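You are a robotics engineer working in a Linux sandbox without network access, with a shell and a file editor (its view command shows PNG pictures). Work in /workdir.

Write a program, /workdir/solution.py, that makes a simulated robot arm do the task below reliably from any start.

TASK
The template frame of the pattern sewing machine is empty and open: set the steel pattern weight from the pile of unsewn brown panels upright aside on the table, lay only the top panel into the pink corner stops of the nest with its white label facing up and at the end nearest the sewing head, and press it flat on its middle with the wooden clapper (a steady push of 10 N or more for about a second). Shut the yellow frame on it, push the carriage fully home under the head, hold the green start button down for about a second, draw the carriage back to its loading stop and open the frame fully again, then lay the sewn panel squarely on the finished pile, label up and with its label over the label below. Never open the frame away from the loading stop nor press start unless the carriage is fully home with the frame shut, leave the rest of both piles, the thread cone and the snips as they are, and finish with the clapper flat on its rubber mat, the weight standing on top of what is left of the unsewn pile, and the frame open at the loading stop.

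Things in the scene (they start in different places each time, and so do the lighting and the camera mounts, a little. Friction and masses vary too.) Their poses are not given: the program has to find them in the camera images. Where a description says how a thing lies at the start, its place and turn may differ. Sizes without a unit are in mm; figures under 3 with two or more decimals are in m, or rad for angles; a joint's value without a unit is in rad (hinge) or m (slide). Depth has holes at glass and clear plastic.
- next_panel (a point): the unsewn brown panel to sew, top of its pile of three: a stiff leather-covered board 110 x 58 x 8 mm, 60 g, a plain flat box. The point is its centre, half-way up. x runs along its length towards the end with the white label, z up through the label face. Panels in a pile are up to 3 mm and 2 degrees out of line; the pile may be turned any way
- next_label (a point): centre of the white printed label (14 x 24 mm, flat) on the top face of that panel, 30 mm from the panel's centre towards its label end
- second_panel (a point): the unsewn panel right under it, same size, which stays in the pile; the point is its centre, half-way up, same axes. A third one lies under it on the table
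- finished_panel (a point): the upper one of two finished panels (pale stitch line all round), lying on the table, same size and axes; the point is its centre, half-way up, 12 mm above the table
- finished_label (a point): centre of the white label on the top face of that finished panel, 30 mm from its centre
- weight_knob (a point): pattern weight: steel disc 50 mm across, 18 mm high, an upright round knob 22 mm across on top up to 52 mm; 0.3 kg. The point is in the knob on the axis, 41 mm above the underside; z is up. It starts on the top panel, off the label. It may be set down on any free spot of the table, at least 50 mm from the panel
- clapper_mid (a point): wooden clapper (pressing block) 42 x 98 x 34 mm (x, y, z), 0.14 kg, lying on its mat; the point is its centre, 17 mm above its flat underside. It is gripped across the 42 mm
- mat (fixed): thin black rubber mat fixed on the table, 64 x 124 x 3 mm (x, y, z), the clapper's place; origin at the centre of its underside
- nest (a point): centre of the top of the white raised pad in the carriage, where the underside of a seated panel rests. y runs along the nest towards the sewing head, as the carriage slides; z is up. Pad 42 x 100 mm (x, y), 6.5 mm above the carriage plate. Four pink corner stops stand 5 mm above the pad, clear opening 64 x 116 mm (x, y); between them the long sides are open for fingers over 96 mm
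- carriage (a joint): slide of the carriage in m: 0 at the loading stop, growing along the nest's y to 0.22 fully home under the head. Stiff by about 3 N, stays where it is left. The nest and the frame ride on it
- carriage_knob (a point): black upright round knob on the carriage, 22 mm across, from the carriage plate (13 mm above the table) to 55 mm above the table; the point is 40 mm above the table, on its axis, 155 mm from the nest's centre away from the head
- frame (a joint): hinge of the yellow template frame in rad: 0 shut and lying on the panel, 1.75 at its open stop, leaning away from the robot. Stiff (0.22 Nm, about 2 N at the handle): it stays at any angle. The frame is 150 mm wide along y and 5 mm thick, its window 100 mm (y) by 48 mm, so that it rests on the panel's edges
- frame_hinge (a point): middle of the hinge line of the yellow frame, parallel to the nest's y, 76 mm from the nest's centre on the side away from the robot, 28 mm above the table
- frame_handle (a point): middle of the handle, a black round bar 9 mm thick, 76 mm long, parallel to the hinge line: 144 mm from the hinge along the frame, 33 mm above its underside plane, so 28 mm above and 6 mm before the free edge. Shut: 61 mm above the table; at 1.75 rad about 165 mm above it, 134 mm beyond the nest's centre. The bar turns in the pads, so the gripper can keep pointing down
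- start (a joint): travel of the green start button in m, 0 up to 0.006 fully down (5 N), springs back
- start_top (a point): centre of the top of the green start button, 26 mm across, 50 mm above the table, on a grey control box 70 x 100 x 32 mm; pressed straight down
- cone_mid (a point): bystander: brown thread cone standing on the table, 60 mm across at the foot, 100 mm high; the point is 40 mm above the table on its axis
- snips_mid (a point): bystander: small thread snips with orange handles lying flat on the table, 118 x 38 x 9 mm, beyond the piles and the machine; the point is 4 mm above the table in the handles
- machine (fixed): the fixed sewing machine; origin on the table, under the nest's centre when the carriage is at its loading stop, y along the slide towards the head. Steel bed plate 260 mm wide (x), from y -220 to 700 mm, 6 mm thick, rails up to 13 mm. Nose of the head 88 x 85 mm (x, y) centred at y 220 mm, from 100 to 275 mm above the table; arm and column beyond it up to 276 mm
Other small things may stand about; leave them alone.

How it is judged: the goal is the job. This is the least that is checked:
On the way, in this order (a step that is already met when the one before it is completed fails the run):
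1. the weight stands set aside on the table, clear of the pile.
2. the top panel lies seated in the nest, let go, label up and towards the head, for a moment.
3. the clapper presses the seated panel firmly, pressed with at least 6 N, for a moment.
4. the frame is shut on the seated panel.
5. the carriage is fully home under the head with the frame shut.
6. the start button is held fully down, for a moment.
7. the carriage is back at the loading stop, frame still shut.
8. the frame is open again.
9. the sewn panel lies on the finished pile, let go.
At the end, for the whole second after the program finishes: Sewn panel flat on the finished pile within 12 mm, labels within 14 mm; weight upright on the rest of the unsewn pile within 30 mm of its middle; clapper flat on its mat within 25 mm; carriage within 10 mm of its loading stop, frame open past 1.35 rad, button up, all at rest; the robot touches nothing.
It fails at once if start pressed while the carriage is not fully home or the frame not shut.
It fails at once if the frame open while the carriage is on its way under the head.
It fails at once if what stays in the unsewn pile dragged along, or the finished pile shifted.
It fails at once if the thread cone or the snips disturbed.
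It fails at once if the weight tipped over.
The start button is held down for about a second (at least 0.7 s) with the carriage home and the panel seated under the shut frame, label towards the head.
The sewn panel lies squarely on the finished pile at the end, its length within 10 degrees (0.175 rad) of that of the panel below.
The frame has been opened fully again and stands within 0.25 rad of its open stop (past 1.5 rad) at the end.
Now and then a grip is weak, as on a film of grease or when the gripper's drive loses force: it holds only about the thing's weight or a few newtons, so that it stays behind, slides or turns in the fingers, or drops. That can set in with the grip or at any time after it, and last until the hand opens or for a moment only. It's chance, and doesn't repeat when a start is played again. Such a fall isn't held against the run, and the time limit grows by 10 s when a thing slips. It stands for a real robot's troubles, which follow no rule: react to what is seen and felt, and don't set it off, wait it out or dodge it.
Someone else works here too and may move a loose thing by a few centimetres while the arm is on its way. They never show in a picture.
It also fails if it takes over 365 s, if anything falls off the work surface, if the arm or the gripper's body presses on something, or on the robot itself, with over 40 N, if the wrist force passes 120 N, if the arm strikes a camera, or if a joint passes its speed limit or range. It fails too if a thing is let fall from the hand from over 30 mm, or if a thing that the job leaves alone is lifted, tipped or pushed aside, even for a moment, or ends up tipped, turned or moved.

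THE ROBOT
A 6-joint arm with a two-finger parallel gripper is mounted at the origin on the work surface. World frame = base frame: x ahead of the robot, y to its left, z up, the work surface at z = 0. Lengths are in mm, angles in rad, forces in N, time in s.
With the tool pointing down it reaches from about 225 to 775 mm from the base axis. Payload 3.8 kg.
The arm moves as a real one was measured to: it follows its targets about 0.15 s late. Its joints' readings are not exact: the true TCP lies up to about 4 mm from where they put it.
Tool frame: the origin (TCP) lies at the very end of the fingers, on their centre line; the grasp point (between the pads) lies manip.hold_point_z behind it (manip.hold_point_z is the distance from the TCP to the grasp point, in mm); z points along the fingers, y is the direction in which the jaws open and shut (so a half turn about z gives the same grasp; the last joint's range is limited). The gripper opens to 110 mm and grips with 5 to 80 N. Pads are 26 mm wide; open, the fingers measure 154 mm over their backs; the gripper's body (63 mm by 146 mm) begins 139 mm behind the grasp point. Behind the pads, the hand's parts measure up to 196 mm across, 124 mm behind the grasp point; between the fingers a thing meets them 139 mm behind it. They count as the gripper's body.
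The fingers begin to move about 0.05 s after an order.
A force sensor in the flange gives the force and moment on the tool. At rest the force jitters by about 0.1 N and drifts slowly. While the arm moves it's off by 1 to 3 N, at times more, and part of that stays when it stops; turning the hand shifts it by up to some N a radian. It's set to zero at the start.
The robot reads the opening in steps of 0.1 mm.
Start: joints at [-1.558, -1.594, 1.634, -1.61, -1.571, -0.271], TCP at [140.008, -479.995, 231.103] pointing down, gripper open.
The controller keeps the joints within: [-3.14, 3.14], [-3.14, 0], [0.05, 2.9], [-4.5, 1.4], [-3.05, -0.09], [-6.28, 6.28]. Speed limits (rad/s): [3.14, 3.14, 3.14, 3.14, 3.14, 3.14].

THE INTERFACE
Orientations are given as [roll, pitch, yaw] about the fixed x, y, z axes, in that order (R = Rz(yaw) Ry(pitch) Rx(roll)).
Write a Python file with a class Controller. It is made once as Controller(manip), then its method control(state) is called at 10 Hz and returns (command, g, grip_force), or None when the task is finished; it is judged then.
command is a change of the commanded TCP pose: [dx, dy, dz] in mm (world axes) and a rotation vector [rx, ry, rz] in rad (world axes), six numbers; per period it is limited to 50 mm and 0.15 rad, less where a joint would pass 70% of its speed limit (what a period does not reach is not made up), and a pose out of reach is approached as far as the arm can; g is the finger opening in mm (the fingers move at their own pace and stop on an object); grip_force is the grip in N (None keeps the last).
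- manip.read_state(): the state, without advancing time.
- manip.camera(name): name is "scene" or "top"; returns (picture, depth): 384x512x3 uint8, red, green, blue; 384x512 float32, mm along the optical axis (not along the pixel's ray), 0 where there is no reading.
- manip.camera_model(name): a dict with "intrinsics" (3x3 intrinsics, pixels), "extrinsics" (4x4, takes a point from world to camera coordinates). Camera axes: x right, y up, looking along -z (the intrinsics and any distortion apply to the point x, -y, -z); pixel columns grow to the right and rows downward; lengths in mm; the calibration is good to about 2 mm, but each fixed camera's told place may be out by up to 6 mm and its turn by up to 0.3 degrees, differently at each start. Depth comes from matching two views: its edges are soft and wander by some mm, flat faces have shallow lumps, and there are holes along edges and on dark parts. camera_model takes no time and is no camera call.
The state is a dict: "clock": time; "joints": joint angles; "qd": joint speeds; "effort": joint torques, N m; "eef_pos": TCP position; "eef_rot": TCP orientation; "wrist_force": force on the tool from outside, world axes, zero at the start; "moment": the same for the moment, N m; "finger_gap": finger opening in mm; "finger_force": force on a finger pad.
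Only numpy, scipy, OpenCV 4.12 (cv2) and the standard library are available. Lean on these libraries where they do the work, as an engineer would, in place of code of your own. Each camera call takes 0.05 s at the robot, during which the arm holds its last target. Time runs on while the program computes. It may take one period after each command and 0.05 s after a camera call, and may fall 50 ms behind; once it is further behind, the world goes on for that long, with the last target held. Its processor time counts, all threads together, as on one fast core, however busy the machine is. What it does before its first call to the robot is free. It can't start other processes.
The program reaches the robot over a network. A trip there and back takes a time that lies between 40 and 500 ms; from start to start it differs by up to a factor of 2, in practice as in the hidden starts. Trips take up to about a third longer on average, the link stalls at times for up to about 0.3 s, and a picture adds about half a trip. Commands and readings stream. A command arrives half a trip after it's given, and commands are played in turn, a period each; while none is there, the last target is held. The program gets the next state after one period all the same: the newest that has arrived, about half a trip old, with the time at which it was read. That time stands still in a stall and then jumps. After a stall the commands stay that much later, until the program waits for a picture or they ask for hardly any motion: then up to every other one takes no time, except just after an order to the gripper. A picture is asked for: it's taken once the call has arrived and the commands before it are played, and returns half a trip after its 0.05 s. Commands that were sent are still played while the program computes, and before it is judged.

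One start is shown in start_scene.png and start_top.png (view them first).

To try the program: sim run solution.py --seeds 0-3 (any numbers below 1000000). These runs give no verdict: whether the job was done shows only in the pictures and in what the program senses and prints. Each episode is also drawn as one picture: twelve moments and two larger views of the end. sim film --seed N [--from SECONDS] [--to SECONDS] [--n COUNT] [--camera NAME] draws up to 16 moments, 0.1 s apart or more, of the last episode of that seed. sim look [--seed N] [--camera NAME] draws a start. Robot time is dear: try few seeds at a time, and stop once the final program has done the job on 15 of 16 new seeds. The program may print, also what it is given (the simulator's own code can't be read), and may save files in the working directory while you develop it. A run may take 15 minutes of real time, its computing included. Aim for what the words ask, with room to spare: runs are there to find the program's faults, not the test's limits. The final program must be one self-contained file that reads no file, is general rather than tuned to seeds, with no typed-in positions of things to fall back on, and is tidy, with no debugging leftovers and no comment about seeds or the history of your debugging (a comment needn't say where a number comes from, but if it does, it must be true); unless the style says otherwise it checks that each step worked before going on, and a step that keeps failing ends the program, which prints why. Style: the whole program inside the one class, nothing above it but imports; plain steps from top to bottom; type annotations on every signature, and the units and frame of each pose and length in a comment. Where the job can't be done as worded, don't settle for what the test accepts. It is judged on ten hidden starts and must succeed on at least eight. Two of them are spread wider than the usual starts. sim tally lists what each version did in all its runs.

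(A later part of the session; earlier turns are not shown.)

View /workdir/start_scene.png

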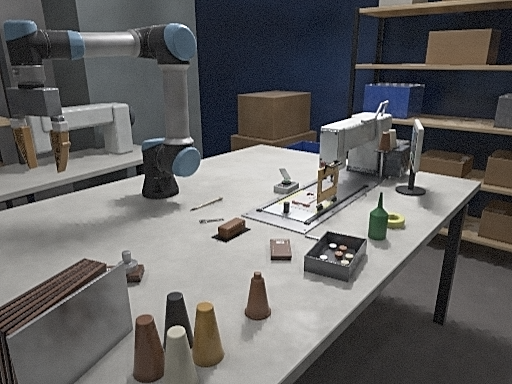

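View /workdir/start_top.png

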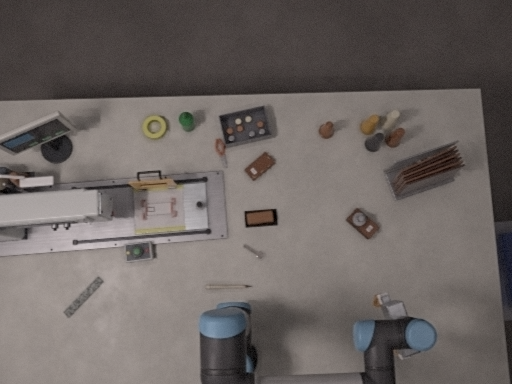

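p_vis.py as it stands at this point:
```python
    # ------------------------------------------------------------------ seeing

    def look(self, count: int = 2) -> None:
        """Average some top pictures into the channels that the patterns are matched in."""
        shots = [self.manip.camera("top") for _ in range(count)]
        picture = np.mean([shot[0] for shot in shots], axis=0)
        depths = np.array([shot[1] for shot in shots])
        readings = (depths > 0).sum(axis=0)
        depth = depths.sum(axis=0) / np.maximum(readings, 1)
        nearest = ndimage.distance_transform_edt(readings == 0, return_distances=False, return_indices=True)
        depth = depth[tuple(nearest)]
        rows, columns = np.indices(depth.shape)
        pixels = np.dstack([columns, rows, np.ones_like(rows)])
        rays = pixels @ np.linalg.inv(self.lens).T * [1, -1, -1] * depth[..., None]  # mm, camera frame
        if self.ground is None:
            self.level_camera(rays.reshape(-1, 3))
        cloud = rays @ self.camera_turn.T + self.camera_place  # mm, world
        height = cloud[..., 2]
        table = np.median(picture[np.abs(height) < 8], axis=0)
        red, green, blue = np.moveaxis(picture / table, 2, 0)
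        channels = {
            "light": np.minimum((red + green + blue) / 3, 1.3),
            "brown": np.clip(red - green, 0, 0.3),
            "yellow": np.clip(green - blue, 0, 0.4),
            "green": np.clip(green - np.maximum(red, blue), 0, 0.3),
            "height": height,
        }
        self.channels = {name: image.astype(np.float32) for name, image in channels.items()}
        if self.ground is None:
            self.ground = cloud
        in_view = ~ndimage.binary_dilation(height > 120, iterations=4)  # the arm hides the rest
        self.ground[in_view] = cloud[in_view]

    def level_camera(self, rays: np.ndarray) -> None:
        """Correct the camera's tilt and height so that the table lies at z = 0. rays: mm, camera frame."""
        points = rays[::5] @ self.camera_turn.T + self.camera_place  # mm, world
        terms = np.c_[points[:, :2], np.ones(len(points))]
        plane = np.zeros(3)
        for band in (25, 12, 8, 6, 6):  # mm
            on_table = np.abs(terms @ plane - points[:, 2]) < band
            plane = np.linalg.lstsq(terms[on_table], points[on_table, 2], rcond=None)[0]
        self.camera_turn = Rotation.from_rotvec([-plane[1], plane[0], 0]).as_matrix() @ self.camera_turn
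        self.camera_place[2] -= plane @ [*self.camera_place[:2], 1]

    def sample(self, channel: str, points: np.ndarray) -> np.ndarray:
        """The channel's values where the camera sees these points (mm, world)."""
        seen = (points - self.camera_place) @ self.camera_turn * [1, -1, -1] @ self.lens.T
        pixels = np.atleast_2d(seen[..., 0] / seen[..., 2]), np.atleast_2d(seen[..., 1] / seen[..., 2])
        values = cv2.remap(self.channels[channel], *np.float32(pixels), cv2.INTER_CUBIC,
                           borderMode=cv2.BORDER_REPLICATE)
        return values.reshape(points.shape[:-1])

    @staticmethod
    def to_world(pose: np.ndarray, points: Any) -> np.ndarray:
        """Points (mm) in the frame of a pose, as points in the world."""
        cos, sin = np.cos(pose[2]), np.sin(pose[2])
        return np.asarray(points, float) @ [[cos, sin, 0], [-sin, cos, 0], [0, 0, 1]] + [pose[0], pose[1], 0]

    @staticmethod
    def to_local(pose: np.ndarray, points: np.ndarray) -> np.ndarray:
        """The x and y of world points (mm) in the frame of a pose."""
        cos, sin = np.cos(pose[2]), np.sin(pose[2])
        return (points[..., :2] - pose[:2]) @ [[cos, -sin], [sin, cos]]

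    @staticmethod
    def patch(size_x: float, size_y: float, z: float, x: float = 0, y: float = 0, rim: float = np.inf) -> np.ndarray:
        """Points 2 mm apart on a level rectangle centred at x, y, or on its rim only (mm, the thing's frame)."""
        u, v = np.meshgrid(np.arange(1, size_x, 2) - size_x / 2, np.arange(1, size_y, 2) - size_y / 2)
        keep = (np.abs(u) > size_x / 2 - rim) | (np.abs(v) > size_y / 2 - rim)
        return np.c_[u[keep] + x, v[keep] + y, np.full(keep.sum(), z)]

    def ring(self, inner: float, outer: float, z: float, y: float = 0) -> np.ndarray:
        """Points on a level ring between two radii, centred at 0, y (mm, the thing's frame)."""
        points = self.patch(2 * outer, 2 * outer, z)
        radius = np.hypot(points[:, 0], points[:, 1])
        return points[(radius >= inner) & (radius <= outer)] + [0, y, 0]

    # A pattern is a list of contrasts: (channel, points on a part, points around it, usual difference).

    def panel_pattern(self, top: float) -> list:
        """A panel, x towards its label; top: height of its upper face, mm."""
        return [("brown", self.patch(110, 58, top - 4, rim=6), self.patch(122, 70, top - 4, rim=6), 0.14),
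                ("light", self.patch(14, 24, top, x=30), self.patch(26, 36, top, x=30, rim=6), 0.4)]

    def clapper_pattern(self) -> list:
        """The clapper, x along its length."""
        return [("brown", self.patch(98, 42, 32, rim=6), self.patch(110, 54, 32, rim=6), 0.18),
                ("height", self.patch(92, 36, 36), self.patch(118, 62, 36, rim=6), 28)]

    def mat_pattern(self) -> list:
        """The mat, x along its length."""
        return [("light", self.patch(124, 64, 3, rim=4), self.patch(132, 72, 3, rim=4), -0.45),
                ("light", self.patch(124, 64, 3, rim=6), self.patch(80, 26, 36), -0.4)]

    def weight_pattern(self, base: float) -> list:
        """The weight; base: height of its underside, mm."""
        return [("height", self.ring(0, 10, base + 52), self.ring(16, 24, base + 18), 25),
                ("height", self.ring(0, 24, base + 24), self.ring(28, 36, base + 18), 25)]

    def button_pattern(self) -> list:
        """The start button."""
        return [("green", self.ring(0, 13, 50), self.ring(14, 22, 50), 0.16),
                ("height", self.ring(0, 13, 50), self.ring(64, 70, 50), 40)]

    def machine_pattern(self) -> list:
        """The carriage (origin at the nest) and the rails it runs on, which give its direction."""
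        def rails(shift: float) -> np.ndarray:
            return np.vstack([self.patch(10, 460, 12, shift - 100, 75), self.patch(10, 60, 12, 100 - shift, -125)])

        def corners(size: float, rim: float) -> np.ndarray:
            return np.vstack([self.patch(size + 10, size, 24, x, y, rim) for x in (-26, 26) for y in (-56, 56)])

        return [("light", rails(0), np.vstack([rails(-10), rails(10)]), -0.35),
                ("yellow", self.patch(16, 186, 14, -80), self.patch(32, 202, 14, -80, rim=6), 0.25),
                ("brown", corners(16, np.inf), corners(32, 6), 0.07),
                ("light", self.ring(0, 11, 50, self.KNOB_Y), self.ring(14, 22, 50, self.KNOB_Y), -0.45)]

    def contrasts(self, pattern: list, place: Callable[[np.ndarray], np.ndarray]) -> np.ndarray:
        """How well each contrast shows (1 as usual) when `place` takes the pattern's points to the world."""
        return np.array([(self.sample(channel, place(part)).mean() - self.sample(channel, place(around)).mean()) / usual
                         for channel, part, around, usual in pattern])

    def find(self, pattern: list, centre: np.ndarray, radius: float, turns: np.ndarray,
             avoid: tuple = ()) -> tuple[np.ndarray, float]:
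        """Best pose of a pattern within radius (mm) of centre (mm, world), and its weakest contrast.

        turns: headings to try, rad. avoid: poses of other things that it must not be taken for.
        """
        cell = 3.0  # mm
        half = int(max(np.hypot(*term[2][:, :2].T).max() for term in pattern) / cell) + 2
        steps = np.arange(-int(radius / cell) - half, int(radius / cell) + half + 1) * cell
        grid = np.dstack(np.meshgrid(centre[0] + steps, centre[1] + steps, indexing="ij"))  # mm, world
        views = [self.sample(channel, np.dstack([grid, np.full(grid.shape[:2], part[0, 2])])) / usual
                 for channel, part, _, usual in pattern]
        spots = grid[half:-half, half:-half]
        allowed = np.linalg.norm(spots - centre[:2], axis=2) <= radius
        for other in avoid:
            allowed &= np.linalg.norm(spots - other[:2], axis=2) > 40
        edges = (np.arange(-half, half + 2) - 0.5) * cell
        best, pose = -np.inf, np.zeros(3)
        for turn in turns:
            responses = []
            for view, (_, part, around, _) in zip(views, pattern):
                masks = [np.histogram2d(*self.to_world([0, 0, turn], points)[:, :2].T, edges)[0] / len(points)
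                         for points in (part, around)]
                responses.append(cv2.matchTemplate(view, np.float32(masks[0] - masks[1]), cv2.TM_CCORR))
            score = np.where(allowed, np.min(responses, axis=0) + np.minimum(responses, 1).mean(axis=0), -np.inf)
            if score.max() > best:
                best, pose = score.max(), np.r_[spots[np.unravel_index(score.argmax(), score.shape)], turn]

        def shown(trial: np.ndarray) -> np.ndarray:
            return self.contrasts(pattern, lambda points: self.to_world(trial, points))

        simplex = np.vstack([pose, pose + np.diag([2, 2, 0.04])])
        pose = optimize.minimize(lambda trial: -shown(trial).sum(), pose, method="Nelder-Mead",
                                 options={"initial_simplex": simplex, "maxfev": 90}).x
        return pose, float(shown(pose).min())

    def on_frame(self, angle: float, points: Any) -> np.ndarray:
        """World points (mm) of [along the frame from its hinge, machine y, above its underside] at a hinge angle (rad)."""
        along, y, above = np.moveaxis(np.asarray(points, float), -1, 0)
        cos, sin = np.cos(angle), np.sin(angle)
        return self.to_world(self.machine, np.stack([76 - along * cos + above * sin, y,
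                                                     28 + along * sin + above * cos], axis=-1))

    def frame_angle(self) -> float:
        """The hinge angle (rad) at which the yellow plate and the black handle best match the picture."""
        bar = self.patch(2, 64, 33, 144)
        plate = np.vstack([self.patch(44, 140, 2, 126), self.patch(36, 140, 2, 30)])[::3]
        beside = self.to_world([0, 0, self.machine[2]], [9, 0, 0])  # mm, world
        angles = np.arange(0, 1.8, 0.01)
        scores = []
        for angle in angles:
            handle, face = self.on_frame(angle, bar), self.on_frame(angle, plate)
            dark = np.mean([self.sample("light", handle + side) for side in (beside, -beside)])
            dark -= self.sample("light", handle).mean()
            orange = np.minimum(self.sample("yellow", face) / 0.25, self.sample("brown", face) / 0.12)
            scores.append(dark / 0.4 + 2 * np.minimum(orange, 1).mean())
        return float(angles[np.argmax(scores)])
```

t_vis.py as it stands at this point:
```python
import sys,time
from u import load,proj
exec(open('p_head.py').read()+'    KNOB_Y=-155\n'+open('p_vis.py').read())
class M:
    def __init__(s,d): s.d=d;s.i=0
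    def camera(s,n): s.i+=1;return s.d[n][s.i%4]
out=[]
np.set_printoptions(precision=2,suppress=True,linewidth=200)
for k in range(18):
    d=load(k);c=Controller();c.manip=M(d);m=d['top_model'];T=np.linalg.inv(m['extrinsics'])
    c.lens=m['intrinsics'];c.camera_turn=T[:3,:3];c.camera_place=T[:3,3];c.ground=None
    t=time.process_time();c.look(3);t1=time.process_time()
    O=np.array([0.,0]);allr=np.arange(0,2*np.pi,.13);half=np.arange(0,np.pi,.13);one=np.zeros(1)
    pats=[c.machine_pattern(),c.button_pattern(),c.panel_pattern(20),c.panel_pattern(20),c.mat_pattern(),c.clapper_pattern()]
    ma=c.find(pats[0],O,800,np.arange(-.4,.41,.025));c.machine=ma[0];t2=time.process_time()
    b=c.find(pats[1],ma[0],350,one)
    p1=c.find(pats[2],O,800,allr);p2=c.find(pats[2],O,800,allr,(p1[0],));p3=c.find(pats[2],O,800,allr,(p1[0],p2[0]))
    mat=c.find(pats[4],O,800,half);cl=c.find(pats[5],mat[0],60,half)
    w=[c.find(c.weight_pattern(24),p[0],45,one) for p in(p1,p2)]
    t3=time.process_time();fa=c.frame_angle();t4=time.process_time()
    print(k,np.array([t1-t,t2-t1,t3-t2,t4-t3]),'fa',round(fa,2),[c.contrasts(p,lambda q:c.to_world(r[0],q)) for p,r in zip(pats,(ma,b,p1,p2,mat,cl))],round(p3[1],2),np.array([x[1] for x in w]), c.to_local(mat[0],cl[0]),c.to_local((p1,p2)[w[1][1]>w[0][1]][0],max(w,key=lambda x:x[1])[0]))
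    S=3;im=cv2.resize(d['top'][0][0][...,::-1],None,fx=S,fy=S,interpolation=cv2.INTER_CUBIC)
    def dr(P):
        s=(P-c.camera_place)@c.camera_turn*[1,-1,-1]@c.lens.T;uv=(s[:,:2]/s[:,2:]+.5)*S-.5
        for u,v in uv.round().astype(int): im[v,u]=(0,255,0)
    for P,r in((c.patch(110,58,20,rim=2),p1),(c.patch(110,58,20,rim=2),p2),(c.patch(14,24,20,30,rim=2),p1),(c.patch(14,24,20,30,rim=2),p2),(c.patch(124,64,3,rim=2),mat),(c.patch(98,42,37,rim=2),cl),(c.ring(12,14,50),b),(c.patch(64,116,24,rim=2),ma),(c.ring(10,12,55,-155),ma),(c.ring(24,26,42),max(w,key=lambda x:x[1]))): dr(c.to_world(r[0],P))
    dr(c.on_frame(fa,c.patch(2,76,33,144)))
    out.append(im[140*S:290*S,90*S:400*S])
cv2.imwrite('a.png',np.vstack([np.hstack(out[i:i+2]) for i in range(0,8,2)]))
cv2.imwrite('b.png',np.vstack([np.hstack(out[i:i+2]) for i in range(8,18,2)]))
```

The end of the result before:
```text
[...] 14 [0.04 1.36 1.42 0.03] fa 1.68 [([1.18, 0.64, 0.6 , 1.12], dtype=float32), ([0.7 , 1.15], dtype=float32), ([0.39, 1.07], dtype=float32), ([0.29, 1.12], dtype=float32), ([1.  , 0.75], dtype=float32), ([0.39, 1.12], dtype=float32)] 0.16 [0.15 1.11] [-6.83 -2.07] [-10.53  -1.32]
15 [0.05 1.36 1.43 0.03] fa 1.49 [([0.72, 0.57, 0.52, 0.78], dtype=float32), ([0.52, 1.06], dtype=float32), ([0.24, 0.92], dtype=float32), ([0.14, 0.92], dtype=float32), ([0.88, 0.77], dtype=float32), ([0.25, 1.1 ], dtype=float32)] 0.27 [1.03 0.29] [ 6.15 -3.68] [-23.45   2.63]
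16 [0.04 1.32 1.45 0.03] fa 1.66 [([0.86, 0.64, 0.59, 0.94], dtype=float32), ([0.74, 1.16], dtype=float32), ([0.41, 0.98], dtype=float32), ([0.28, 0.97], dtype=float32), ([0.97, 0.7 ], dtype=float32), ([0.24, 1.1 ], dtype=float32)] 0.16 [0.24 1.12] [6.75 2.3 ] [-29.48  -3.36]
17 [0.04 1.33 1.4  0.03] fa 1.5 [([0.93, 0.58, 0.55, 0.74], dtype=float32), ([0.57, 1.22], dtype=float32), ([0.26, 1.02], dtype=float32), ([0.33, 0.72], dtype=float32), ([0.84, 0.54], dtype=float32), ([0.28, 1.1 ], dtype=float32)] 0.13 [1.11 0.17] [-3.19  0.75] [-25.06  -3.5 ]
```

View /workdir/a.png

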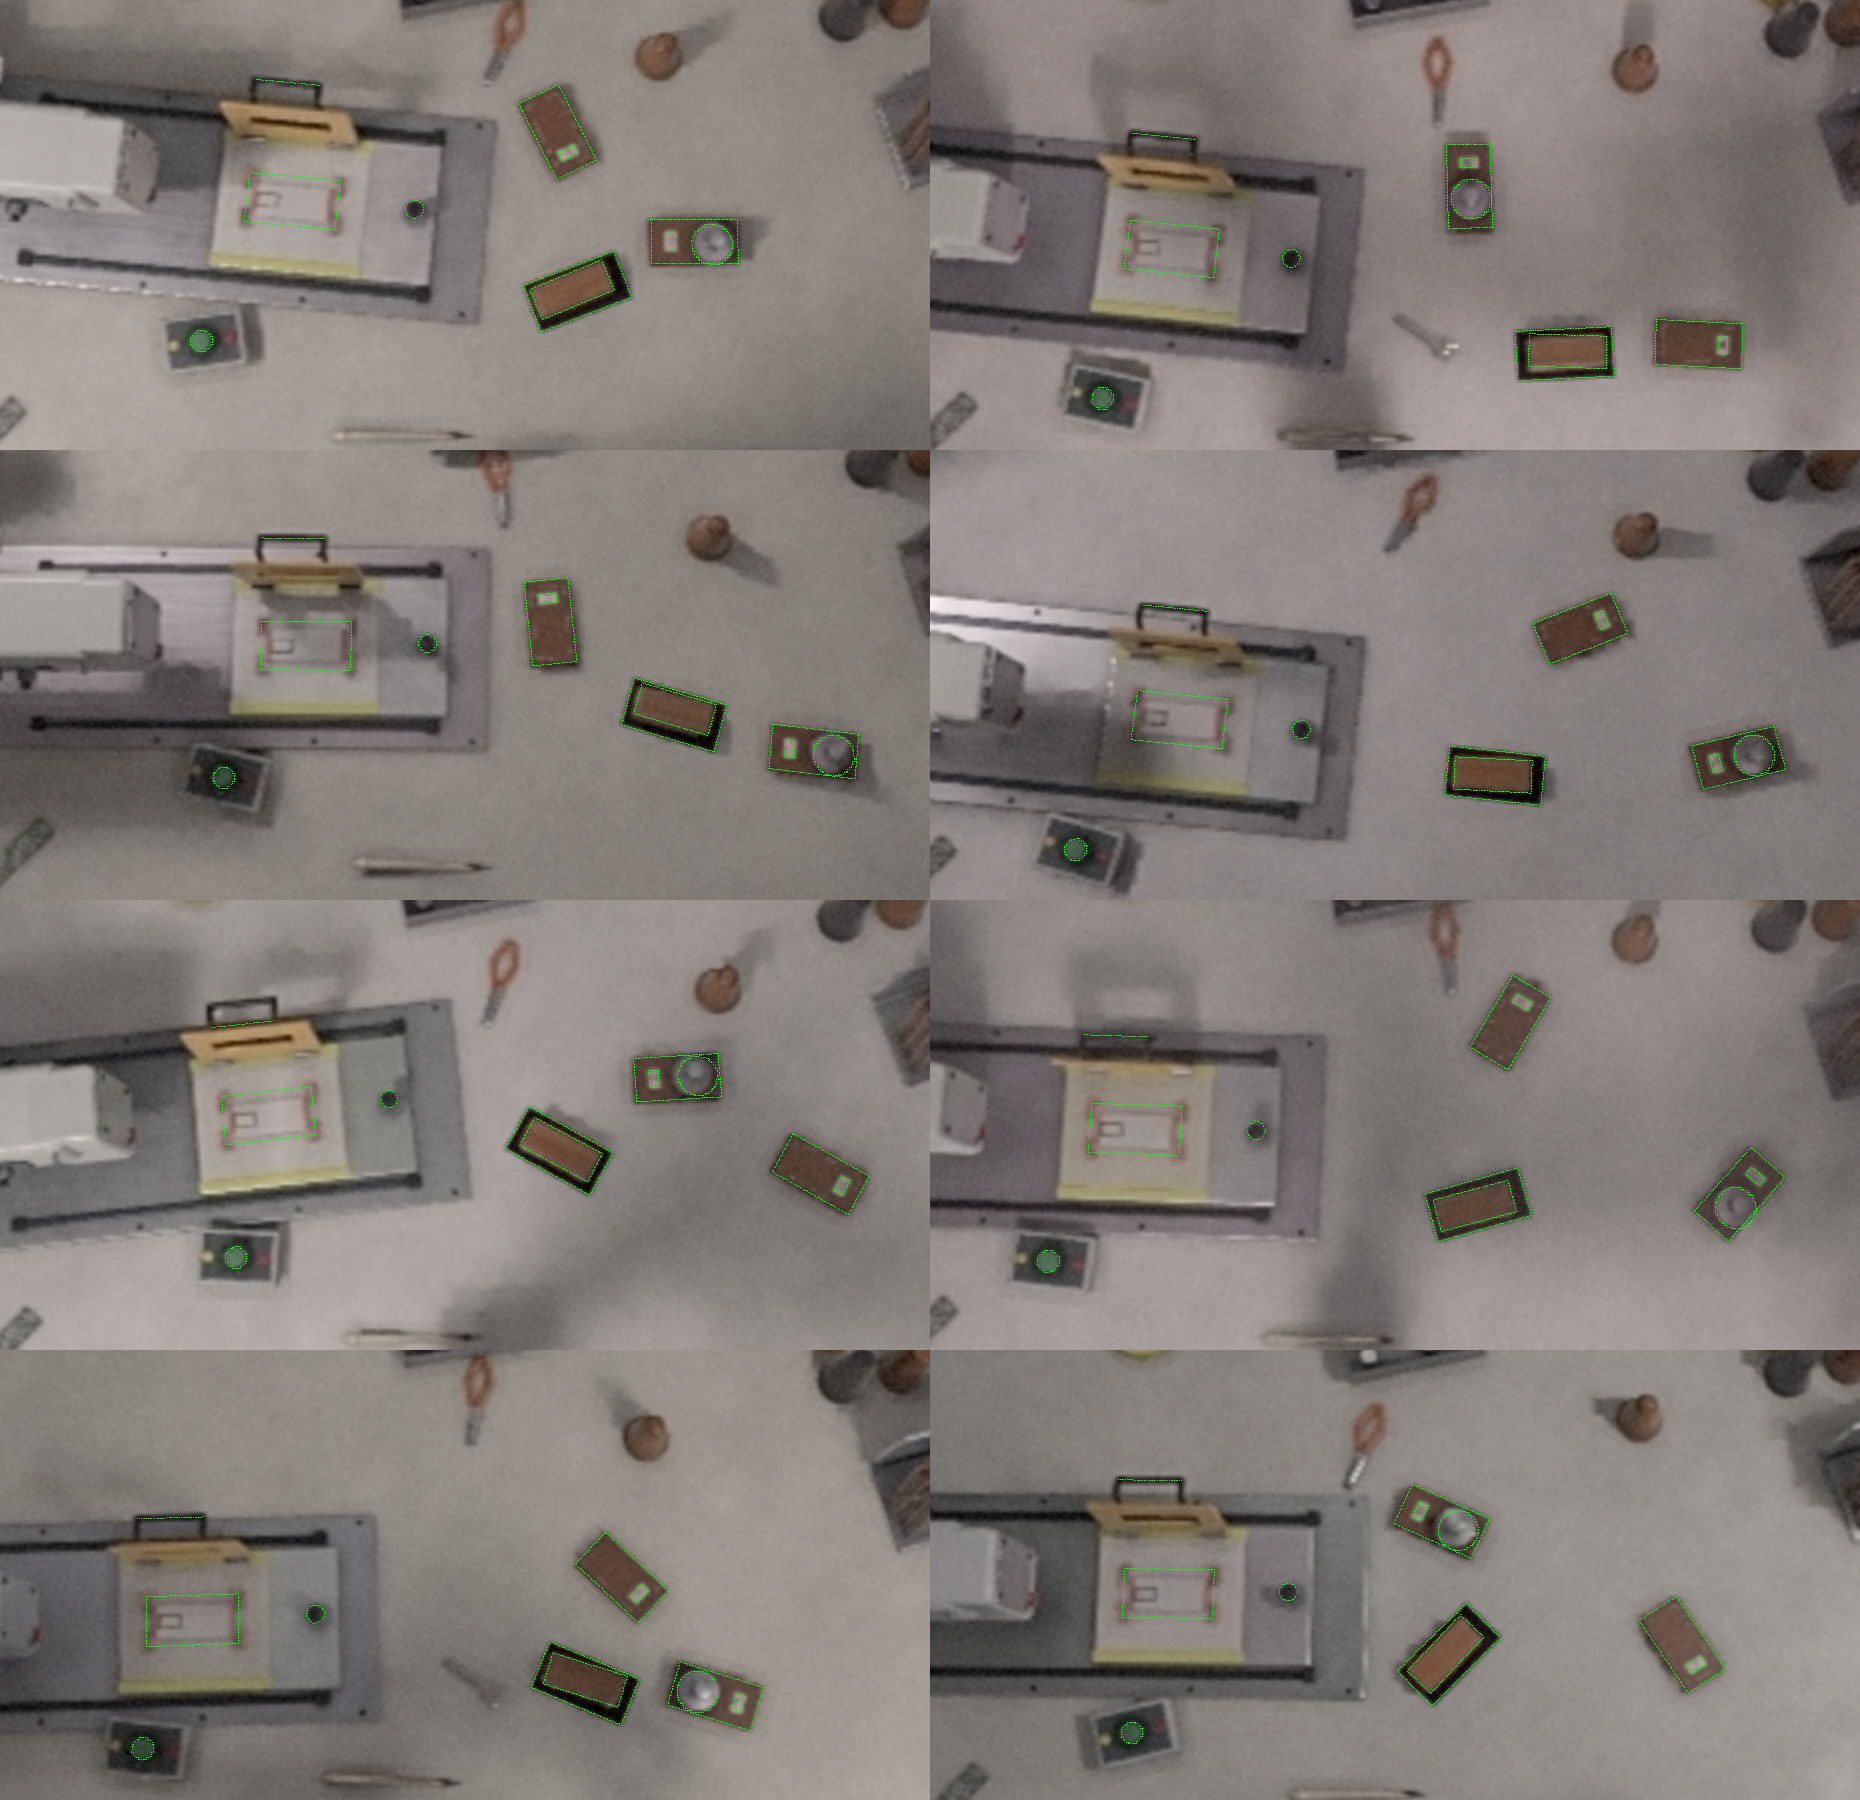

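```bash
cd /workdir; python3 - <<'E'
s=open('p_vis.py').read()
s=s.replace('''        return [("brown", self.patch(110, 58, top - 4, rim=6), self.patch(122, 70, top - 4, rim=6), 0.14),
                ("light", self.patch(14, 24, top, x=30), self.patch(26, 36, top, x=30, rim=6), 0.4)]''','''        return [("brown", self.patch(106, 54, top, rim=10), self.patch(134, 82, top, rim=8), 0.12),
                ("light", self.patch(110, 58, top - 4, rim=4), self.patch(118, 66, top - 4, rim=4), -0.16),
                ("light", self.patch(14, 24, top, x=30), self.patch(26, 36, top, x=30, rim=6), 0.35)]''')
s=s.replace('''[("brown", self.patch(98, 42, 32, rim=6), self.patch(110, 54, 32, rim=6), 0.18),
                ("height", self.patch(92, 36, 36), self.patch(118, 62, 36, rim=6), 28)]''','''[("brown", self.patch(98, 42, 34), self.patch(122, 66, 34, rim=12), 0.14),
                ("height", self.patch(98, 42, 34, rim=8), self.patch(114, 58, 34, rim=8), 18)]''')
s=s.replace('''-0.45),
                ("light", self.patch(124, 64, 3, rim=6), self.patch(80, 26, 36), -0.4)]''','''-0.4)]''')
s=s.replace('''            dark = np.mean([self.sample("light", handle + side) for side''','''            dark = min([self.sample("light", handle + side).mean() for side''').replace("min([self","min(self").replace("(beside, -beside)])","(beside, -beside))")
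s=s.replace("14, 22, 50), 0.16","14, 22, 50), 0.1").replace("rim=6), 0.25),","rim=6), 0.15),").replace("corners(32, 6), 0.07","corners(32, 6), 0.04").replace("KNOB_Y), -0.45","KNOB_Y), -0.4")
open('p_vis.py','w').write(s)
s=open('t_vis.py').read()
s=s.replace("mat=c.find(pats[4],O,800,half);cl=c.find(pats[5],mat[0],60,half)","cl=c.find(pats[5],O,800,half,(p1[0],p2[0]));mat=c.find(pats[4],cl[0],40,half);c2=c.find(pats[5],O,800,half,(p1[0],p2[0],cl[0]))").replace("round(p3[1],2)","round(p3[1],2),round(c2[1],2),round(np.degrees(cl[0][2]-mat[0][2]),1)").replace("np.array([t1-t,t2-t1,t3-t2,t4-t3]),","")
open('t_vis.py','w').write(s)
E
OMP_NUM_THREADS=1 OPENBLAS_NUM_THREADS=1 python3 t_vis.py | sed 's/array//g;s/, dtype=float32//g'
```

View /workdir/b.png

```text
0 fa 1.65 [([1.26, 1.13, 1.23, 1.15]), ([1.1 , 1.25]), ([0.95, 1.06, 1.18]), ([0.62, 1.26, 1.08]), ([1.09]), ([0.94, 1.16])] 0.51 0.56 0.2 [0.2 1.1] [ 7.52 -2.75] [-18.72   5.97]
1 fa 1.63 [([0.86, 1.09, 1.06, 0.85]), ([1.15, 1.13]), ([0.8 , 1.42, 0.84]), ([0.51, 1.11, 0.92]), ([1.07]), ([0.64, 1.1 ])] 0.31 0.35 -0.4 [0.2 1.1] [-1.31 -0.74] [-20.    -1.76]
2 fa 1.57 [([0.97, 1.14, 1.  , 1.05]), ([0.83, 1.13]), ([0.95, 1.08, 1.37]), ([0.67, 1.3 , 1.37]), ([1.09]), ([0.77, 1.14])] 0.44 0.46 1.3 [0.2  1.02] [ 4.64 -3.26] [-20.15   3.51]
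3 fa 1.63 [([1.01, 0.92, 1.03, 1.07]), ([1.04, 1.2 ]), ([0.9 , 1.26, 1.15]), ([0.59, 1.35, 1.1 ]), ([1.1]), ([0.83, 1.15])] 0.42 0.44 3.7 [0.28 1.  ] [5.4  0.93] [-14.99   2.1 ]
4 fa 1.62 [([0.96, 1.11, 1.12, 0.89]), ([1.19, 1.12]), ([0.7 , 0.95, 0.91]), ([0.48, 1.25, 0.95]), ([1.07]), ([0.85, 1.1 ])] 0.46 0.58 3.6 [0.06 1.  ] [-0.97  1.97] [-22.73   3.4 ]
5 fa 1.45 [([1.04, 0.98, 0.98, 0.81]), ([1.18, 1.16]), ([0.67, 1.03, 0.89]), ([0.44, 1.1 , 0.71]), ([0.8]), ([0.58, 1.1 ])] 0.22 0.15 -1.4 [0.18 1.05] [5.91 1.54] [-20.79  -5.38]
6 fa 1.55 [([0.95, 0.97, 1.1 , 0.99]), ([0.81, 1.18]), ([0.89, 1.57, 1.14]), ([0.55, 1.52, 1.13]), ([0.98]), ([0.63, 1.12])] 0.37 0.27 5.4 [0.24 1.1 ] [ 3.37 -1.31] [-25.97  -3.09]
7 fa 1.63 [([0.93, 1.06, 1.06, 0.89]), ([0.99, 1.1 ]), ([0.88, 1.04, 1.1 ]), ([0.86, 1.85, 0.49]), ([0.32]), ([0.45, 2.21])] 0.57 1.06 -1.7 [0.22 0.53] [ 1.92 28.51] [23.1  1.6]
8 fa 1.56 [([0.88, 0.77, 0.7 , 0.78]), ([0.92, 1.09]), ([0.85, 1.32, 0.88]), ([0.49, 0.86, 0.88]), ([0.95]), ([0.68, 1.11])] 0.32 0.36 -4.7 [0.26 1.1 ] [4.27 3.77] [-16.08  -2.22]
9 fa 1.52 [([1.41, 1.13, 1.1 , 1.01]), ([1.03, 1.12]), ([0.94, 1.06, 1.14]), ([0.61, 1.02, 1.12]), ([1.]), ([0.82, 1.12])] 0.43 0.37 -2.7 [0.16 1.  ] [-6.61 -2.53] [-13.72   1.9 ]
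10 fa 1.63 [([1.12, 1.03, 0.95, 0.9 ]), ([0.93, 1.19]), ([0.73, 1.18, 0.95]), ([0.53, 1.45, 1.  ]), ([0.96]), ([0.55, 1.13])] 0.29 0.51 1.5 [0.2  1.19] [-0.1   1.78] [-10.88   0.58]
11 fa 1.69 [([1.24, 0.91, 0.7 , 1.36]), ([0.68, 1.23]), ([0.7 , 1.09, 0.95]), ([0.48, 1.4 , 0.89]), ([0.93]), ([0.7 , 1.08])] 0.3 0.44 4.1 [0.22 1.06] [-5.21  0.1 ] [-14.57  -1.6 ]
12 fa 1.64 [([0.82, 0.89, 0.81, 1.14]), ([0.78, 1.12]), ([0.68, 1.15, 0.94]), ([0.45, 0.94, 0.94]), ([0.85]), ([0.69, 1.08])] 0.18 0.35 -1.0 [0.18 1.11] [-9.01 -0.39] [-15.28  -4.39]
13 fa 1.48 [([0.88, 1.05, 1.1 , 0.81]), ([1.17, 1.02]), ([0.71, 1.1 , 0.95]), ([0.43, 1.  , 1.02]), ([0.97]), ([0.61, 1.09])] 0.26 0.41 -2.4 [0.23 1.1 ] [-5.09  4.88] [-28.75  -4.53]
14 fa 1.68 [([1.18, 1.06, 1.05, 1.26]), ([1.11, 1.15]), ([0.95, 1.2 , 1.11]), ([0.67, 0.82, 1.24]), ([1.14]), ([1.  , 1.13])] 0.43 0.45 -1.2 [0.16 1.11] [-6.96 -2.84] [-9.44 -0.67]
15 fa 1.49 [([0.72, 0.95, 0.92, 0.88]), ([0.83, 1.06]), ([0.47, 1.03, 1.03]), ([0.65, 1.33, 0.52]), ([0.2]), ([0.3 , 0.93])] 0.5 0.7 71.7 [1.03 0.41] [-26.3   25.35] [-24.53   2.7 ]
16 fa 1.66 [([0.86, 1.07, 1.04, 1.06]), ([1.19, 1.16]), ([0.95, 1.38, 1.05]), ([0.59, 1.56, 1.07]), ([1.1]), ([0.71, 1.11])] 0.23 0.45 -5.0 [0.24 1.12] [6.54 2.31] [-28.96  -3.15]
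17 fa 1.46 [([0.93, 0.98, 0.97, 0.83]), ([0.91, 1.22]), ([0.73, 1.27, 0.82]), ([0.57, 0.88, 1.15]), ([0.95]), ([0.8 , 1.08])] 0.17 0.45 2.5 [0.17 1.13] [-1.84  1.51] [-24.19  -4.45]
```

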